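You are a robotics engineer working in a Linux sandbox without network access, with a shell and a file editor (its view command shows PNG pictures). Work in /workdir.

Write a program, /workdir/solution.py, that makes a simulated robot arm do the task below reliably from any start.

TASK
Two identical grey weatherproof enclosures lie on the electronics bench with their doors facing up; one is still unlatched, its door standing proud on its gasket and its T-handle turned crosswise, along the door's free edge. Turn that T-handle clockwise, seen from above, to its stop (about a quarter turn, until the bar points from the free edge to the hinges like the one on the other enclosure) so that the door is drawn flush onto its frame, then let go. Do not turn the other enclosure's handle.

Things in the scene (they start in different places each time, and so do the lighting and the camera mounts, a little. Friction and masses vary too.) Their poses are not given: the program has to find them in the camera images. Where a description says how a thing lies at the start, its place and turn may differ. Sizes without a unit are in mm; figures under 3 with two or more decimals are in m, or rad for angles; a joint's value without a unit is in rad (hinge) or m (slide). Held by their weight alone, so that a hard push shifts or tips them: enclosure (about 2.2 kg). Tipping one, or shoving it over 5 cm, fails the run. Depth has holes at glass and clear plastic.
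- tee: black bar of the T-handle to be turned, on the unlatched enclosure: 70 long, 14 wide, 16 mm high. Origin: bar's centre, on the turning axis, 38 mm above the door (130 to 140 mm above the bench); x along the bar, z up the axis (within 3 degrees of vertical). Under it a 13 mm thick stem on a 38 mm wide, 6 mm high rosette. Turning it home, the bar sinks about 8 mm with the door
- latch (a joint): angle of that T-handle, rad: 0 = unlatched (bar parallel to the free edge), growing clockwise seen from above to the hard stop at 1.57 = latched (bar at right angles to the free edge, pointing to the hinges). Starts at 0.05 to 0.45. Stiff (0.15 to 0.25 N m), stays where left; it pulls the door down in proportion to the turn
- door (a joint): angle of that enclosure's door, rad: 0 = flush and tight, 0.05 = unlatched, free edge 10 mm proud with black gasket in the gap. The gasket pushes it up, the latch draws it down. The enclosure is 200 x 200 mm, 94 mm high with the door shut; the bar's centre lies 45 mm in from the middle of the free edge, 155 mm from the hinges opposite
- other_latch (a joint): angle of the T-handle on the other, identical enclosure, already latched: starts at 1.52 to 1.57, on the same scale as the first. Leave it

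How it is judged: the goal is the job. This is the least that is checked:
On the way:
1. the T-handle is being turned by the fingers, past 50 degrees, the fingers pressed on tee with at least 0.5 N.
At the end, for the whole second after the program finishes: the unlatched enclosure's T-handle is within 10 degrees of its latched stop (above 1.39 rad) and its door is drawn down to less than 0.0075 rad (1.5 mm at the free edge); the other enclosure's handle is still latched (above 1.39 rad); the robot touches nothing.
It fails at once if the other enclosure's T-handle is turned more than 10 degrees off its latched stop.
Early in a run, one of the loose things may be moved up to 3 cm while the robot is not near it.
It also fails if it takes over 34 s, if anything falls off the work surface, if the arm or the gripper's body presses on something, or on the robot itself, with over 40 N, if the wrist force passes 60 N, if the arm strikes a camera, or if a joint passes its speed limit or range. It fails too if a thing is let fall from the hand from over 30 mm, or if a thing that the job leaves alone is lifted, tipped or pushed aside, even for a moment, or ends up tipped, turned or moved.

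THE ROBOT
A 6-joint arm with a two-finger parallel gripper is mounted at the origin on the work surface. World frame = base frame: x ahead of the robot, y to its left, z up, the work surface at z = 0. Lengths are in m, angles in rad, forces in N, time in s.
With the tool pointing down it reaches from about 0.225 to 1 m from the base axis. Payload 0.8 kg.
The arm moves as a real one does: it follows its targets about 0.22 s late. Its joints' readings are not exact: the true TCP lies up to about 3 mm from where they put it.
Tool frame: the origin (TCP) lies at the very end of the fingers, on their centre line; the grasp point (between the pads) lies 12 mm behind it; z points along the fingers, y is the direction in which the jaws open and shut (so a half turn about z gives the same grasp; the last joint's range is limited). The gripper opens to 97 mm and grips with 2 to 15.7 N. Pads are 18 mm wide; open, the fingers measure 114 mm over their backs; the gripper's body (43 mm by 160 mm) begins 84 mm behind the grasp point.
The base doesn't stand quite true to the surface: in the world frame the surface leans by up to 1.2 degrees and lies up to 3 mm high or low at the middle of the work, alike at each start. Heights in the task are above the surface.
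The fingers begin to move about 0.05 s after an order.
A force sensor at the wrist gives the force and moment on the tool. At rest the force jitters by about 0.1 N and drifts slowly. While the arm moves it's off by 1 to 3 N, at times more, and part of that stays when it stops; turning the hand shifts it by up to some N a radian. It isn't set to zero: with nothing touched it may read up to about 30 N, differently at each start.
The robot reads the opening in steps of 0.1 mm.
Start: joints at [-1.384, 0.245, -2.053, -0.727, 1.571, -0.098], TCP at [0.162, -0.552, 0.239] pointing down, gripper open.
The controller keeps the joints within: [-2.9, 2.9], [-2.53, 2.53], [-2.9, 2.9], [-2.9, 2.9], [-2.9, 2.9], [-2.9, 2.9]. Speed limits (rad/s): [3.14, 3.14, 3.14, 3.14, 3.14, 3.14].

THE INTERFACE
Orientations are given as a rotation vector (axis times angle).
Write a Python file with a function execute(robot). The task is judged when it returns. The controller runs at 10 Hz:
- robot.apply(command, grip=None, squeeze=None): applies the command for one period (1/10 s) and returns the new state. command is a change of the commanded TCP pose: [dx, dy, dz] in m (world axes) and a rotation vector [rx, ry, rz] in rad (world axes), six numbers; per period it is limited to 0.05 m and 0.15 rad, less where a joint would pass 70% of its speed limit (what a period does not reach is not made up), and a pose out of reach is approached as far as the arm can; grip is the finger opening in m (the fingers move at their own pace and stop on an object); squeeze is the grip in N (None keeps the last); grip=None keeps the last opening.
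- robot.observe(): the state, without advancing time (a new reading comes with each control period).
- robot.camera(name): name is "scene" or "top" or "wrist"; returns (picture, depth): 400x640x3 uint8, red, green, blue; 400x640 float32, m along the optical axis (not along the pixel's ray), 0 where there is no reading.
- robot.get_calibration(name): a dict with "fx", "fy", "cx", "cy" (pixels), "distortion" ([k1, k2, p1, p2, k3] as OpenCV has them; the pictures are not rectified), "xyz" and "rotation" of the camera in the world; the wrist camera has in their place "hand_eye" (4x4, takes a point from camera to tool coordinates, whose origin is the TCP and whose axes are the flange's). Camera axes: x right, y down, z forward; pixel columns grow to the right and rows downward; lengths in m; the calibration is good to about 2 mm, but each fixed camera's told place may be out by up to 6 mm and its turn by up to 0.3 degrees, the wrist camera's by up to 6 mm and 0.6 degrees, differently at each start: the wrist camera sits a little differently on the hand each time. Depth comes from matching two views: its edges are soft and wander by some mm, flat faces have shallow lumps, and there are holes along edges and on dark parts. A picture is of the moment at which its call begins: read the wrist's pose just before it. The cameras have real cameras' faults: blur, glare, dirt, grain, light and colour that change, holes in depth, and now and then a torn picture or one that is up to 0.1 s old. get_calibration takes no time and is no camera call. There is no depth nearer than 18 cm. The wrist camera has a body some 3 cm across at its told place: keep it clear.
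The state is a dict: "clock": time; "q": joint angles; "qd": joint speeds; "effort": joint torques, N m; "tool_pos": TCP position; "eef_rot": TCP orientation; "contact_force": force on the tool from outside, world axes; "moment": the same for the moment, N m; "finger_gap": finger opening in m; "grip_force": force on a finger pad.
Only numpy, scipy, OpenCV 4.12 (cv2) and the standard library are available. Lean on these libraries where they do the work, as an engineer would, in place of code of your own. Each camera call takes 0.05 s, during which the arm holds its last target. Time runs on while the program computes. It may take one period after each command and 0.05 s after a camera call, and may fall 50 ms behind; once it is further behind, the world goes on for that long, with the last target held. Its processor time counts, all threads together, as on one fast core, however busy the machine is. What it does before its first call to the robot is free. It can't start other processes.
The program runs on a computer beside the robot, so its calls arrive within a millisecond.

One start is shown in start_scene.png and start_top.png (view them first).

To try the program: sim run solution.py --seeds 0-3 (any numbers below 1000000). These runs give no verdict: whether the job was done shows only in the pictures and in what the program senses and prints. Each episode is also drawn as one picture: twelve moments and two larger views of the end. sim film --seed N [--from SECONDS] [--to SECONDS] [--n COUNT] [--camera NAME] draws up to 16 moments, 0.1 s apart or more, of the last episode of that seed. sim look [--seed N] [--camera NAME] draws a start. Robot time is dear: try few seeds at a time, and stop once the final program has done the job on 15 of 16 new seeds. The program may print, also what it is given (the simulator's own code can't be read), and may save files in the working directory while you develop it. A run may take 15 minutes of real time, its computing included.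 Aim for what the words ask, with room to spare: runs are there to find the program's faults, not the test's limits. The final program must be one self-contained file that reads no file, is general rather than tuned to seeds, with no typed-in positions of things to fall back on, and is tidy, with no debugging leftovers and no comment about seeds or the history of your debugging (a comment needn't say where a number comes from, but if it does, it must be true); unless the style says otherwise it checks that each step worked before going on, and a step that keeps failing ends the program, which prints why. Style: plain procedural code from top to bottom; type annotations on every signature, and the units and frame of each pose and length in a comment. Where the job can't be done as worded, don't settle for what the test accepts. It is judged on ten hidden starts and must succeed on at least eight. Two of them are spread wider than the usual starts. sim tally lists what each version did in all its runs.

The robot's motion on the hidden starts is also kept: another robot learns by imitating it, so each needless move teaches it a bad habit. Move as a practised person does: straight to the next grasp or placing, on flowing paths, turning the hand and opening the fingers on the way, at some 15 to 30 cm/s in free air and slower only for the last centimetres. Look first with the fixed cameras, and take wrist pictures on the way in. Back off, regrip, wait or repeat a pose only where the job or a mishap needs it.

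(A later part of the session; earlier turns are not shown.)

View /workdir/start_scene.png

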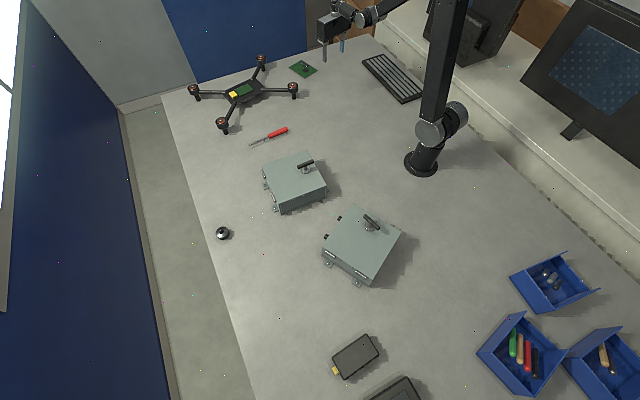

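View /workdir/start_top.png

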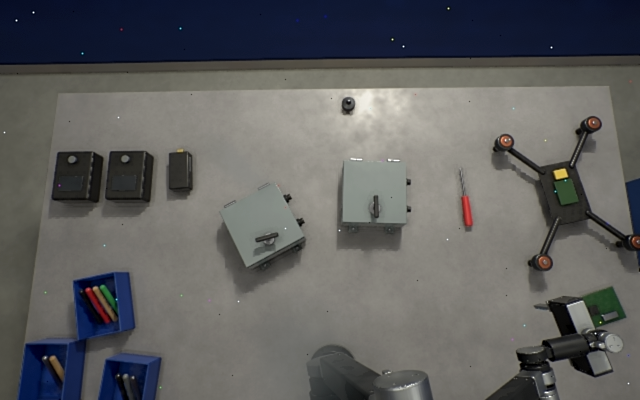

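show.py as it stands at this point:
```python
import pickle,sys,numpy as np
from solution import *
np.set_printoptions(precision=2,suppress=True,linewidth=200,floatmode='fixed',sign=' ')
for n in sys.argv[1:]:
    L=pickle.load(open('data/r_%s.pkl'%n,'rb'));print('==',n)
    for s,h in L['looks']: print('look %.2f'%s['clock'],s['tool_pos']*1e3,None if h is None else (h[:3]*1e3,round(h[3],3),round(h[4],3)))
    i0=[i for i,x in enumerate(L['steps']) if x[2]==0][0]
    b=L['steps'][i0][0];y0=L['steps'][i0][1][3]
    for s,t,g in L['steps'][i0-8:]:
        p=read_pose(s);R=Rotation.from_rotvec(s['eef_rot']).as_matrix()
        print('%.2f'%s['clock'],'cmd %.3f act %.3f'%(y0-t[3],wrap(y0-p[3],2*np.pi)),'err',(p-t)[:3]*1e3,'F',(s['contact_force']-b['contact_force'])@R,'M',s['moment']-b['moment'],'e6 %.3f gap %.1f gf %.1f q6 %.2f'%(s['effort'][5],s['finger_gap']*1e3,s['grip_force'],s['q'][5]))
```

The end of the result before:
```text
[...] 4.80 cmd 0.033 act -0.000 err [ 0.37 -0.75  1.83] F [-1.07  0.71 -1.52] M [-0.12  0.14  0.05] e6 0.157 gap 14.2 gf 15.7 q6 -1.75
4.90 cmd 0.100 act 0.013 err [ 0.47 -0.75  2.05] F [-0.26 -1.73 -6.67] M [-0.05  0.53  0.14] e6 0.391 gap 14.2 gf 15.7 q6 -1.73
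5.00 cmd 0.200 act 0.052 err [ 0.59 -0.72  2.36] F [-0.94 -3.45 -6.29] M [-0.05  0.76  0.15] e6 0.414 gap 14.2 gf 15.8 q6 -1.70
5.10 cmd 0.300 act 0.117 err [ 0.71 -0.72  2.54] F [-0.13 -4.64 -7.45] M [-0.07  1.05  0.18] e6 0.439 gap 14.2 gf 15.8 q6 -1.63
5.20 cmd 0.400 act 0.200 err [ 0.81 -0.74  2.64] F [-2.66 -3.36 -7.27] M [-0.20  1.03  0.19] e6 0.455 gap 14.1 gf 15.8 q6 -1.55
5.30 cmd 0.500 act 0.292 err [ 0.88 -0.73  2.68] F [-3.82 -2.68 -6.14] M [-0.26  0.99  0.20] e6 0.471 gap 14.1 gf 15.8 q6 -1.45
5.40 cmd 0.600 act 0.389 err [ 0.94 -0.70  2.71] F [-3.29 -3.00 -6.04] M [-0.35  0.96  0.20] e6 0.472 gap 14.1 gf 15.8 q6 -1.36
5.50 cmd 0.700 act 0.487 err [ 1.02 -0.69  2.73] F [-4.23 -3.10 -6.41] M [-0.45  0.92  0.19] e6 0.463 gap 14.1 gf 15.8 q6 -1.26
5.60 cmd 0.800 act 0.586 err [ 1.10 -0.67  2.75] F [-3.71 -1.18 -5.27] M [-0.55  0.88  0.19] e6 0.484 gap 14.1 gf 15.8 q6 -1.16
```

```bash
cd /workdir; : > out.txt
for n in 8 9; do cat solution.py tail.py > fd.py; cat >> fd.py <<E
_sv=survey
def survey(robot):
    r=_sv(robot)
    for _ in range($n): robot.apply([0]*6)
    return r
E
sim run fd.py --seeds 5 >> out.txt; done; grep -v drawn out.txt; python3 summ.py out.txt; for l in $(awk '/ log /{print $2}' out.txt); do python3 show.py $l | head -32 | cut -c1-150; done
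```

```text
seed 5: ran (9.25 s)
  peaks (forces smoothed over 0.04 s; joint_speed as a share of its limit): {'wrist_N': 8.55, 'joint_speed': 0.32}
  printed:
    Latched: the handle stands at 1.58 rad.
    log 3281042714
1 run
seed 5: ran (9.35 s)
  peaks (forces smoothed over 0.04 s; joint_speed as a share of its limit): {'wrist_N': 9.94, 'joint_speed': 0.32}
  printed:
    Latched: the handle stands at 1.57 rad.
    log 3288098001
1 run
5 3281042714 looks 6/6 post 1 dev [1.  0.5 0.4 0.1 0.1 0.9] l0 0.45 l1 1.58 over 0.019 swivel -0.006 moved 27.8 door -0.0002 Fxy 5.9 e6 0.43 0.44 0.43 0.42 0.51 q6 -1.74 -0.61 T 7.9
5 3288098001 looks 6/6 post 1 dev [0.9 0.6 0.2 0.2 0.4 0.4] l0 0.46 l1 1.57 over 0.022 swivel -0.010 moved 28.5 door -0.0001 Fxy 6.3 e6 0.44 0.44 0.42 0.42 0.52 q6 -1.75 -0.61 T 8.0
== 3281042714
look 3.20 [ 453.93 -189.53  227.48] (array([ 505.77, -128.95,  135.81]), np.float64(-1.755), np.float64(0.419))
look 3.35 [ 473.97 -164.88  226.52] (array([ 505.64, -128.43,  135.56]), np.float64(-1.754), np.float64(0.448))
look 3.50 [ 488.03 -146.95  223.57] (array([ 505.91, -128.02,  135.54]), np.float64(-1.754), np.float64(0.453))
look 3.65 [ 496.79 -135.91  218.78] (array([ 505.53, -127.87,  135.41]), np.float64(-1.758), np.float64(0.456))
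look 3.80 [ 504.66 -132.45  208.21] (array([ 505.42, -127.98,  135.23]), np.float64(-1.754), np.float64(0.463))
look 3.95 [ 508.54 -131.61  189.12] (array([ 505.10, -128.81,  135.29]), np.float64(-1.743), np.float64(0.451))
look 7.90 [ 501.24 -128.38  229.39] (array([ 479.93, -117.13,  130.25]), np.float64(-2.885), np.float64(1.579))
3.65 cmd 0.014 act 0.077 err [-8.67 -6.76 22.67] F [ 1.32 -1.00  0.96] M [ 0.02  0.01 -0.01] e6 -0.233 gap 96.5 gf 0.0 q6 -1.69
3.80 cmd 0.007 act 0.035 err [-0.92 -3.77 36.35] F [-0.56  0.05  0.42] M [ 0.02  0.02 -0.01] e6 -0.235 gap 96.5 gf 0.0 q6 -1.72
3.95 cmd 0.003 act 0.016 err [ 2.93 -3.26 40.79] F [ 0.09 -0.81 -0.67] M [ 0.01  0.03 -0.02] e6 -0.238 gap 96.5 gf 0.0 q6 -1.73
4.10 cmd 0.002 act 0.008 err [ 3.16 -2.63 34.53] F [-0.30 -1.21  0.09] M [ 0.02  0.01 -0.02] e6 -0.223 gap 96.5 gf 0.0 q6 -1.74
4.20 cmd 0.001 act 0.005 err [ 3.36 -2.50 26.78] F [-0.30 -0.45 -0.59] M [ 0.01  0.01 -0.02] e6 -0.224 gap 93.4 gf 0.0 q6 -1.74
4.30 cmd 0.000 act 0.003 err [ 2.96 -2.23 17.46] F [-0.36 -1.13 -0.86] M [ 0.01  0.01 -0.02] e6 -0.224 gap 80.5 gf 0.0 q6 -1.74
4.40 cmd 0.000 act 0.002 err [ 2.17 -1.78  9.79] F [ 0.16  0.61 -0.06] M [ 0.01  0.00 -0.01] e6 -0.219 gap 66.0 gf 0.0 q6 -1.74
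4.50 cmd 0.000 act 0.001 err [ 1.31 -1.27  5.09] F [ 0.26 -0.48  0.20] M [ 0.02 -0.00 -0.02] e6 -0.236 gap 51.2 gf 0.0 q6 -1.74
4.60 cmd 0.000 act 0.001 err [ 0.91 -0.97  2.97] F [ 0.00  0.00  0.00] M [ 0.00  0.00  0.00] e6 -0.232 gap 38.3 gf 0.0 q6 -1.74
4.70 cmd 0.000 act 0.000 err [ 0.69 -0.78  2.07] F [-0.24 -0.20 -0.19] M [ 0.01 -0.00 -0.01] e6 -0.237 gap 24.2 gf 0.0 q6 -1.74
4.80 cmd 0.000 act -0.000 err [ 0.27 -0.75  1.67] F [-1.04  1.90 -0.58] M [-0.21 -0.23  0.04] e6 -0.168 gap 14.2 gf 15.7 q6 -1.74
4.90 cmd 0.033 act -0.000 err [ 0.36 -0.76  1.83] F [-0.68  0.70 -1.78] M [-0.09  0.10  0.04] e6 0.177 gap 14.2 gf 15.7 q6 -1.74
5.00 cmd 0.100 act 0.014 err [ 0.47 -0.76  2.06] F [-0.49 -1.75 -6.13] M [-0.03  0.45  0.12] e6 0.386 gap 14.2 gf 15.7 q6 -1.73
5.10 cmd 0.200 act 0.052 err [ 0.58 -0.75  2.37] F [ 0.56 -2.36 -6.61] M [-0.04  0.62  0.14] e6 0.414 gap 14.2 gf 15.8 q6 -1.69
5.20 cmd 0.300 act 0.117 err [ 0.68 -0.75  2.55] F [-1.68 -3.27 -7.01] M [-0.07  0.92  0.15] e6 0.430 gap 14.2 gf 15.8 q6 -1.63
5.30 cmd 0.400 act 0.200 err [ 0.78 -0.74  2.63] F [-3.38 -3.52 -6.32] M [-0.19  1.06  0.18] e6 0.445 gap 14.1 gf 15.8 q6 -1.54
5.40 cmd 0.500 act 0.292 err [ 0.86 -0.73  2.68] F [-2.65 -3.60 -6.03] M [-0.26  0.96  0.18] e6 0.459 gap 14.1 gf 15.8 q6 -1.45
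5.50 cmd 0.600 act 0.389 err [ 0.95 -0.74  2.71] F [-3.60 -3.75 -6.32] M [-0.36  0.90  0.18] e6 0.466 gap 14.1 gf 15.8 q6 -1.36
5.60 cmd 0.700 act 0.487 err [ 1.04 -0.75  2.73] F [-3.33 -1.79 -5.13] M [-0.45  0.86  0.17] e6 0.471 gap 14.1 gf 15.8 q6 -1.26
5.70 cmd 0.800 act 0.587 err [ 1.10 -0.75  2.76] F [-4.76 -1.28 -5.67] M [-0.55  0.80  0.17] e6 0.484 gap 14.1 gf 15.8 q6 -1.16
5.80 cmd 0.887 act 0.685 err [ 1.15 -0.74  2.70] F [-5.40 -0.72 -6.60] M [-0.65  0.77  0.16] e6 0.486 gap 14.0 gf 15.8 q6 -1.06
5.90 cmd 0.960 act 0.779 err [ 1.21 -0.74  2.63] F [-5.92 -0.27 -5.93] M [-0.72  0.75  0.13] e6 0.476 gap 14.0 gf 15.8 q6 -0.97
6.00 cmd 1.018 act 0.863 err [ 1.26 -0.71  2.51] F [-5.39  1.37 -4.54] M [-0.80  0.72  0.09] e6 0.470 gap 14.0 gf 15.8 q6 -0.88
6.10 cmd 1.061 act 0.935 err [ 1.30 -0.66  2.38] F [-5.15  0.78 -4.31] M [-0.84  0.67  0.06] e6 0.462 gap 14.0 gf 15.8 q6 -0.81
== 3288098001
look 3.30 [ 453.93 -189.53  227.49] (array([ 505.20, -129.39,  135.13]), np.float64(-1.759), np.float64(0.432))
look 3.45 [ 473.97 -164.87  226.53] (array([ 505.70, -128.22,  134.92]), np.float64(-1.75), np.float64(0.434))
look 3.60 [ 488.03 -146.95  223.57] (array([ 505.22, -128.69,  134.90]), np.float64(-1.754), np.float64(0.452))
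look 3.75 [ 496.70 -135.94  218.61] (array([ 505.02, -128.32,  134.76]), np.float64(-1.745), np.float64(0.443))
look 3.90 [ 504.64 -132.65  208.08] (array([ 505.36, -128.22,  134.59]), np.float64(-1.754), np.float64(0.463))
look 4.05 [ 508.07 -131.75  188.57] (array([ 504.99, -128.93,  134.52]), np.float64(-1.754), np.float64(0.463))
look 8.00 [ 500.55 -128.62  228.70] (array([ 478.85, -117.41,  129.54]), np.float64(-2.879), np.float64(1.572))
3.75 cmd 0.014 act 0.078 err [-8.41 -6.63 22.98] F [-0.31  0.61  0.15] M [-0.00  0.03  0.01] e6 -0.236 gap 96.5 gf 0.0 q6 -1.69
3.90 cmd 0.006 act 0.035 err [-0.52 -3.75 36.79] F [ 1.03  0.05  1.41] M [ 0.01  0.02 -0.00] e6 -0.236 gap 96.5 gf 0.0 q6 -1.72
4.05 cmd 0.003 act 0.016 err [ 2.88 -3.14 40.85] F [-0.43  1.25 -1.18] M [-0.00  0.02 -0.00] e6 -0.242 gap 96.5 gf 0.0 q6 -1.73
4.20 cmd 0.001 act 0.008 err [ 3.01 -2.55 34.56] F [-0.11 -0.39 -0.48] M [-0.00  0.03 -0.00] e6 -0.230 gap 96.5 gf 0.0 q6 -1.74
4.30 cmd 0.001 act 0.005 err [ 3.19 -2.43 26.80] F [-0.20 -1.05 -1.11] M [ 0.00  0.02 -0.01] e6 -0.228 gap 93.4 gf 0.0 q6 -1.74
4.40 cmd 0.000 act 0.003 err [ 2.80 -2.17 17.46] F [ 0.39  0.92  0.06] M [-0.01  0.02 -0.00] e6 -0.226 gap 80.5 gf 0.0 q6 -1.74
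4.50 cmd 0.000 act 0.002 err [ 2.06 -1.74  9.80] F [ 0.51 -0.40  0.37] M [ 0.01  0.00 -0.00] e6 -0.227 gap 66.0 gf 0.0 q6 -1.74
4.60 cmd 0.000 act 0.001 err [ 1.25 -1.25  5.10] F [ 0.30  0.33  0.25] M [-0.01  0.01 -0.00] e6 -0.236 gap 51.2 gf 0.0 q6 -1.75
4.70 cmd 0.000 act 0.000 err [ 0.87 -0.96  2.98] F [ 0.00  0.00  0.00] M [ 0.00  0.00  0.00] e6 -0.224 gap 38.3 gf 0.0 q6 -1.75
4.80 cmd 0.000 act 0.000 err [ 0.66 -0.78  2.08] F [ 0.05 -0.17  0.50] M [ 0.00  0.00 -0.01] e6 -0.237 gap 24.2 gf 0.0 q6 -1.75
4.90 cmd 0.000 act -0.000 err [ 0.28 -0.75  1.68] F [-0.49  0.42 -3.22] M [-0.12  0.13  0.05] e6 -0.176 gap 14.2 gf 15.7 q6 -1.75
5.00 cmd 0.033 act -0.000 err [ 0.35 -0.74  1.85] F [-0.65 -0.31 -2.74] M [-0.06  0.35  0.05] e6 0.159 gap 14.2 gf 15.7 q6 -1.75
5.10 cmd 0.100 act 0.014 err [ 0.46 -0.74  2.06] F [ 0.64 -2.60 -8.21] M [ 0.04  0.75  0.13] e6 0.382 gap 14.2 gf 15.7 q6 -1.73
5.20 cmd 0.200 act 0.052 err [ 0.59 -0.73  2.39] F [-0.86 -3.32 -7.91] M [ 0.02  0.96  0.15] e6 0.408 gap 14.2 gf 15.8 q6 -1.69
5.30 cmd 0.300 act 0.117 err [ 0.69 -0.73  2.56] F [-2.24 -4.77 -7.53] M [ 0.00  1.27  0.17] e6 0.443 gap 14.2 gf 15.8 q6 -1.63
5.40 cmd 0.400 act 0.200 err [ 0.78 -0.69  2.66] F [-1.89 -4.45 -7.38] M [-0.13  1.14  0.18] e6 0.443 gap 14.1 gf 15.8 q6 -1.55
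5.50 cmd 0.500 act 0.292 err [ 0.85 -0.69  2.70] F [-2.88 -4.92 -7.89] M [-0.20  1.13  0.18] e6 0.461 gap 14.1 gf 15.8 q6 -1.45
5.60 cmd 0.600 act 0.389 err [ 0.94 -0.69  2.73] F [-2.91 -3.12 -6.79] M [-0.28  1.09  0.19] e6 0.475 gap 14.1 gf 15.8 q6 -1.36
5.70 cmd 0.700 act 0.488 err [ 0.99 -0.68  2.75] F [-4.49 -2.84 -7.39] M [-0.38  1.04  0.19] e6 0.475 gap 14.1 gf 15.8 q6 -1.26
5.80 cmd 0.800 act 0.587 err [ 1.06 -0.64  2.77] F [-5.30 -2.41 -8.36] M [-0.47  1.01  0.18] e6 0.478 gap 14.1 gf 15.8 q6 -1.16
5.90 cmd 0.887 act 0.685 err [ 1.13 -0.61  2.73] F [-6.00 -2.06 -7.72] M [-0.54  0.97  0.16] e6 0.477 gap 14.0 gf 15.8 q6 -1.06
6.00 cmd 0.960 act 0.779 err [ 1.20 -0.57  2.63] F [-5.70 -0.29 -6.26] M [-0.62  0.94  0.12] e6 0.477 gap 14.0 gf 15.8 q6 -0.97
6.10 cmd 1.018 act 0.863 err [ 1.23 -0.53  2.52] F [-5.57 -0.76 -5.98] M [-0.69  0.90  0.11] e6 0.460 gap 14.0 gf 15.8 q6 -0.88
6.20 cmd 1.062 act 0.936 err [ 1.27 -0.50  2.39] F [-6.20  0.59 -5.70] M [-0.75  0.86  0.07] e6 0.457 gap 14.0 gf 15.8 q6 -0.81
```

```bash
cd /workdir; : > out.txt
cat solution.py tail.py > fd.py; cat >> fd.py <<E
_sv=survey
def survey(robot):
    r=_sv(robot)
    for _ in range(10): robot.apply([0]*6)
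    return r
E
cat solution.py tail.py > fe.py; cat >> fe.py <<E
_l2=look
def look(robot,*a):
    r=_l2(robot,*a)
    if r is not None and robot.observe()['clock']<4.2: r[0]-=0.022
    return r
E
sim run fd.py --seeds 5 >> out.txt; sim run fe.py --seeds 3 >> out.txt; grep -v drawn out.txt; python3 summ.py out.txt; for l in $(awk '/ log /{print $2}' out.txt); do python3 show.py $l | head -36 | cut -c1-150; done
```

```text
seed 5: ran (9.55 s)
  peaks (forces smoothed over 0.04 s; joint_speed as a share of its limit): {'wrist_N': 10.38, 'joint_speed': 0.32}
  printed:
    Latched: the handle stands at 1.57 rad.
    log 3306582868
1 run
seed 3: ran (12.2 s, 0.05 s of it while the program computed)
  peaks (forces smoothed over 0.04 s; joint_speed as a share of its limit): {'wrist_N': 9.51, 'joint_speed': 0.32}
  printed:
    The grasp missed, with the fingers 38.4 mm apart.
    Not latched: the handle stands at 0.12 rad.
    Latched: the handle stands at 1.59 rad.
    log 3314836458
1 run
5 3306582868 looks 6/6 post 1 dev [0.5 0.7 0.4 0.  0.6 0.4] l0 0.46 l1 1.57 over 0.036 swivel -0.023 moved 28.6 door 0.0003 Fxy 6.8 e6 0.44 0.43 0.44 0.46 0.61 q6 -1.75 -0.60 T 8.2
3 3314836458 looks 6/6 post 9 dev [0.2 0.4 0.  0.1 0.2 0.3] l0 0.12 l1 1.59 over 0.096 swivel -0.020 moved 8.9 door 0.0009 Fxy 13.0 e6 0.41 0.42 0.42 0.49 0.62 q6 -1.75 -0.20 T 10.8
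== 3306582868
look 3.40 [ 453.94 -189.53  227.48] (array([ 505.36, -129.15,  135.12]), np.float64(-1.751), np.float64(0.415))
look 3.55 [ 473.98 -164.87  226.53] (array([ 505.55, -128.25,  134.90]), np.float64(-1.744), np.float64(0.438))
look 3.70 [ 488.04 -146.95  223.57] (array([ 505.44, -128.70,  134.81]), np.float64(-1.755), np.float64(0.453))
look 3.85 [ 496.70 -135.91  218.61] (array([ 505.07, -128.77,  134.74]), np.float64(-1.752), np.float64(0.46))
look 4.00 [ 504.63 -132.60  208.15] (array([ 505.04, -128.15,  134.53]), np.float64(-1.752), np.float64(0.46))
look 4.15 [ 508.09 -131.77  188.59] (array([ 504.85, -129.07,  134.55]), np.float64(-1.755), np.float64(0.463))
look 8.20 [ 500.00 -129.17  228.67] (array([ 478.95, -117.01,  129.56]), np.float64(-2.887), np.float64(1.571))
3.85 cmd 0.013 act 0.077 err [-8.53 -6.62 23.00] F [-0.85  0.76  0.43] M [ 0.01  0.02  0.01] e6 -0.236 gap 96.5 gf 0.0 q6 -1.69
4.00 cmd 0.006 act 0.034 err [-0.68 -3.59 36.89] F [ 0.97  1.21 -0.78] M [ 0.01  0.01  0.00] e6 -0.241 gap 96.5 gf 0.0 q6 -1.72
4.15 cmd 0.003 act 0.015 err [ 2.76 -2.92 40.93] F [-0.31 -0.63 -0.54] M [ 0.01  0.01 -0.01] e6 -0.231 gap 96.5 gf 0.0 q6 -1.74
4.30 cmd 0.001 act 0.007 err [ 3.06 -2.38 34.60] F [-0.26 -0.86 -1.75] M [ 0.01  0.02 -0.00] e6 -0.244 gap 96.5 gf 0.0 q6 -1.74
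4.40 cmd 0.001 act 0.005 err [ 3.26 -2.30 26.82] F [ 0.41  1.36 -0.77] M [ 0.00 -0.01  0.01] e6 -0.233 gap 93.4 gf 0.0 q6 -1.74
4.50 cmd 0.000 act 0.003 err [ 2.83 -2.08 17.49] F [ 0.51 -0.20 -0.25] M [ 0.01  0.01 -0.01] e6 -0.235 gap 80.5 gf 0.0 q6 -1.75
4.60 cmd 0.000 act 0.002 err [ 2.07 -1.69  9.82] F [ 0.42  0.82 -0.27] M [-0.01  0.01 -0.00] e6 -0.220 gap 66.0 gf 0.0 q6 -1.75
4.70 cmd 0.000 act 0.001 err [ 1.26 -1.22  5.11] F [ 0.02  0.30 -0.51] M [ 0.01  0.00 -0.01] e6 -0.239 gap 51.2 gf 0.0 q6 -1.75
4.80 cmd 0.000 act 0.000 err [ 0.88 -0.94  2.99] F [ 0.00  0.00  0.00] M [ 0.00  0.00  0.00] e6 -0.236 gap 38.3 gf 0.0 q6 -1.75
4.90 cmd 0.000 act 0.000 err [ 0.67 -0.77  2.08] F [ 0.34  0.11 -0.48] M [ 0.01 -0.00  0.00] e6 -0.235 gap 24.2 gf 0.0 q6 -1.75
5.00 cmd 0.000 act -0.000 err [ 0.29 -0.74  1.67] F [-0.75  0.24 -4.29] M [-0.11  0.19  0.04] e6 -0.186 gap 14.2 gf 15.7 q6 -1.75
5.10 cmd 0.033 act -0.000 err [ 0.36 -0.74  1.85] F [-0.44 -0.29 -3.68] M [-0.04  0.41  0.03] e6 0.146 gap 14.2 gf 15.7 q6 -1.75
5.20 cmd 0.100 act 0.014 err [ 0.46 -0.73  2.07] F [-0.55 -2.46 -9.08] M [ 0.04  0.84  0.12] e6 0.387 gap 14.2 gf 15.7 q6 -1.73
5.30 cmd 0.200 act 0.052 err [ 0.58 -0.70  2.39] F [-1.44 -3.11 -8.23] M [ 0.03  1.01  0.15] e6 0.413 gap 14.2 gf 15.8 q6 -1.70
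5.40 cmd 0.300 act 0.117 err [ 0.67 -0.67  2.56] F [-1.33 -5.19 -8.96] M [-0.02  1.32  0.17] e6 0.427 gap 14.1 gf 15.8 q6 -1.63
5.50 cmd 0.400 act 0.200 err [ 0.75 -0.65  2.66] F [-2.16 -5.39 -9.33] M [-0.09  1.24  0.19] e6 0.452 gap 14.1 gf 15.8 q6 -1.55
5.60 cmd 0.500 act 0.292 err [ 0.82 -0.64  2.71] F [-2.39 -3.84 -8.45] M [-0.16  1.24  0.19] e6 0.458 gap 14.1 gf 15.8 q6 -1.46
5.70 cmd 0.600 act 0.389 err [ 0.85 -0.60  2.73] F [-4.04 -3.88 -9.21] M [-0.23  1.20  0.19] e6 0.481 gap 14.1 gf 15.8 q6 -1.36
5.80 cmd 0.700 act 0.487 err [ 0.91 -0.55  2.75] F [ -5.00  -3.73 -10.31] M [-0.31  1.19  0.19] e6 0.471 gap 14.1 gf 15.8 q6 -1.26
5.90 cmd 0.800 act 0.587 err [ 0.98 -0.49  2.76] F [-5.82 -3.53 -9.76] M [-0.37  1.16  0.17] e6 0.471 gap 14.1 gf 15.8 q6 -1.16
6.00 cmd 0.886 act 0.685 err [ 1.06 -0.43  2.71] F [-5.83 -1.79 -8.35] M [-0.43  1.14  0.14] e6 0.474 gap 14.0 gf 15.8 q6 -1.06
6.10 cmd 0.957 act 0.778 err [ 1.10 -0.36  2.62] F [-5.73 -2.31 -8.11] M [-0.52  1.11  0.13] e6 0.475 gap 14.0 gf 15.8 q6 -0.97
6.20 cmd 1.015 act 0.862 err [ 1.15 -0.31  2.51] F [-6.58 -0.93 -7.83] M [-0.57  1.06  0.10] e6 0.467 gap 14.0 gf 15.8 q6 -0.89
6.30 cmd 1.057 act 0.933 err [ 1.20 -0.23  2.35] F [-6.61 -0.76 -6.83] M [-0.62  1.00  0.06] e6 0.446 gap 14.0 gf 15.8 q6 -0.82
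6.40 cmd 1.083 act 0.990 err [ 1.26 -0.17  2.21] F [-5.69  0.38 -6.59] M [-0.66  0.96  0.04] e6 0.449 gap 14.0 gf 15.8 q6 -0.76
6.50 cmd 1.101 act 1.033 err [ 1.31 -0.11  2.09] F [-4.82  1.66 -6.20] M [-0.71  0.87  0.02] e6 0.435 gap 14.0 gf 15.8 q6 -0.72
6.60 cmd 1.119 act 1.064 err [ 1.34 -0.03  1.99] F [-5.03  1.25 -5.85] M [-0.79  0.81  0.01] e6 0.436 gap 14.0 gf 15.8 q6 -0.68
6.70 cmd 1.137 act 1.088 err [ 1.38  0.03  1.89] F [-4.65  1.34 -6.30] M [-0.78  0.72  0.01] e6 0.428 gap 14.0 gf 15.8 q6 -0.66
== 3314836458
look 2.45 [ 381.30 -191.57  234.14] (array([ 433.83, -127.07,  137.10]), np.float64(4.466), np.float64(0.072))
look 2.60 [ 394.19 -164.60  233.37] (array([ 434.26, -126.58,  137.08]), np.float64(4.455), np.float64(0.082))
look 2.75 [ 404.41 -145.11  230.54] (array([ 434.01, -126.87,  137.08]), np.float64(4.454), np.float64(0.114))
look 2.90 [ 412.18 -134.50  226.76] (array([ 434.04, -126.97,  137.10]), np.float64(4.454), np.float64(0.124))
look 3.05 [ 417.00 -131.20  215.97] (array([ 433.80, -127.04,  137.04]), np.float64(4.454), np.float64(0.124))
look 3.20 [ 416.66 -129.73  195.26] (array([ 434.01, -126.60,  137.11]), np.float64(4.454), np.float64(0.124))
look 5.05 [ 409.50 -126.23  230.53] (array([ 426.37, -124.69,  137.07]), np.float64(4.442), np.float64(0.116))
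look 5.40 [ 412.34 -126.78  238.61] (array([ 426.64, -125.03,  137.08]), np.float64(4.454), np.float64(0.104))
look 5.55 [ 414.97 -126.65  240.85] (array([ 426.41, -125.06,  137.12]), np.float64(4.448), np.float64(0.109))
look 5.70 [ 418.98 -126.00  240.54] (array([ 426.48, -124.54,  137.13]), np.float64(4.451), np.float64(0.107))
look 5.85 [ 424.51 -126.16  233.52] (array([ 426.08, -125.58,  137.09]), np.float64(4.449), np.float64(0.119))
look 6.00 [ 430.41 -127.59  221.38] (array([ 426.41, -124.88,  137.10]), np.float64(4.427), np.float64(0.141))
look 6.15 [ 431.37 -127.64  199.57] (array([ 425.99, -124.90,  137.17]), np.float64(4.445), np.float64(0.123))
look 6.30 [ 431.64 -127.68  174.86] (array([ 426.02, -124.78,  137.19]), np.float64(4.44), np.float64(0.128))
look 10.85 [ 420.83 -122.87  230.18] (array([ 425.48, -124.53,  129.95]), np.float64(2.969), np.float64(1.589))
2.90 cmd -0.015 act 0.007 err [-1.65 -7.65 23.64] F [-0.30 -9.29  6.33] M [ 0.29  1.53  0.01] e6 -0.217 gap 96.5 gf 0.0 q6 -1.75
3.05 cmd -0.008 act -0.010 err [ 4.07 -4.32 37.45] F [-1.24 -8.50  5.03] M [ 0.28  1.53  0.00] e6 -0.226 gap 96.5 gf 0.0 q6 -1.76
3.20 cmd -0.004 act -0.012 err [ 4.19 -2.80 41.35] F [-0.78 -8.66  5.47] M [ 0.28  1.53  0.01] e6 0.197 gap 96.5 gf 0.0 q6 -1.76
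3.35 cmd -0.002 act -0.009 err [ 3.93 -2.49 36.04] F [-1.21 -8.42  6.05] M [ 0.27  1.54 -0.00] e6 0.227 gap 96.5 gf 0.0 q6 -1.75
3.45 cmd -0.001 act -0.007 err [ 3.97 -2.47 28.54] F [-0.36 -9.58  5.44] M [ 0.27  1.52  0.01] e6 0.230 gap 93.4 gf 0.0 q6 -1.75
3.55 cmd -0.000 act -0.006 err [ 3.33 -2.16 18.91] F [ 0.74 -9.31  5.16] M [ 0.27  1.53 -0.01] e6 0.229 gap 80.5 gf 0.0 q6 -1.75
3.65 cmd -0.000 act -0.004 err [ 2.87 -1.95 11.17] F [-0.76 -7.64  5.19] M [ 0.28  1.52  0.00] e6 0.223 gap 66.0 gf 0.0 q6 -1.75
3.75 cmd 0.000 act -0.002 err [ 2.43 -1.65  6.32] F [-0.29 -2.51  3.14] M [-0.16  0.09 -0.02] e6 0.218 gap 51.2 gf 4.5 q6 -1.75
3.85 cmd 0.000 act -0.002 err [ 4.73 -2.54  5.91] F [ 0.00  0.00  0.00] M [ 0.00  0.00  0.00] e6 0.233 gap 38.4 gf 4.0 q6 -1.75
3.95 cmd 0.000 act -0.001 err [ 3.23 -2.02  4.22] F [-0.49 -8.10  4.45] M [ 0.28  1.53 -0.00] e6 0.231 gap 34.6 gf 0.0 q6 -1.75
4.05 cmd 0.000 act -0.001 err [ 0.81 -0.91  1.25] F [-0.77 -8.46  5.13] M [ 0.27  1.54  0.01] e6 0.235 gap 47.5 gf 0.0 q6 -1.74
4.15 cmd 0.000 act -0.000 err [ 0.30 -0.67 -4.09] F [-0.49 -7.88  5.46] M [ 0.27  1.53 -0.00] e6 0.230 gap 62.1 gf 0.0 q6 -1.74
4.25 cmd 0.000 act -0.000 err [ -1.59   0.21 -16.71] F [-0.67 -7.87  5.76] M [ 0.27  1.52  0.01] e6 0.228 gap 76.9 gf 0.0 q6 -1.74
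4.35 cmd 0.000 act 0.000 err [ -4.58   1.58 -31.34] F [-1.31 -8.19  6.59] M [ 0.27  1.53 -0.00] e6 0.221 gap 91.3 gf 0.0 q6 -1.74
4.45 cmd 0.000 act 0.000 err [ -5.22   1.88 -42.57] F [-0.68 -8.98  5.01] M [ 0.27  1.52  0.00] e6 0.227 gap 95.9 gf 0.0 q6 -1.74
4.55 cmd 0.000 act 0.000 err [ -4.54   1.56 -48.27] F [ 1.01 -8.68  5.32] M [ 0.28  1.51 -0.00] e6 0.229 gap 96.5 gf 0.0 q6 -1.74
4.65 cmd 0.000 act 0.000 err [ -3.74   1.19 -46.63] F [-0.21 -7.83  4.77] M [ 0.27  1.52  0.00] e6 0.233 gap 96.5 gf 0.0 q6 -1.74
4.75 cmd 0.000 act 0.000 err [ -3.07   0.89 -38.19] F [-0.01 -7.83  5.31] M [ 0.27  1.52  0.00] e6 0.231 gap 96.5 gf 0.0 q6 -1.74
4.85 cmd 0.000 act 0.000 err [ -2.73   0.74 -26.22] F [ 0.70 -8.81  7.08] M [ 0.27  1.52  0.00] e6 0.228 gap 96.5 gf 0.0 q6 -1.74
4.95 cmd 0.000 act 0.000 err [ -2.74   0.74 -15.39] F [-0.37 -9.47  5.37] M [ 0.27  1.52  0.01] e6 0.228 gap 96.5 gf 0.0 q6 -1.74
```

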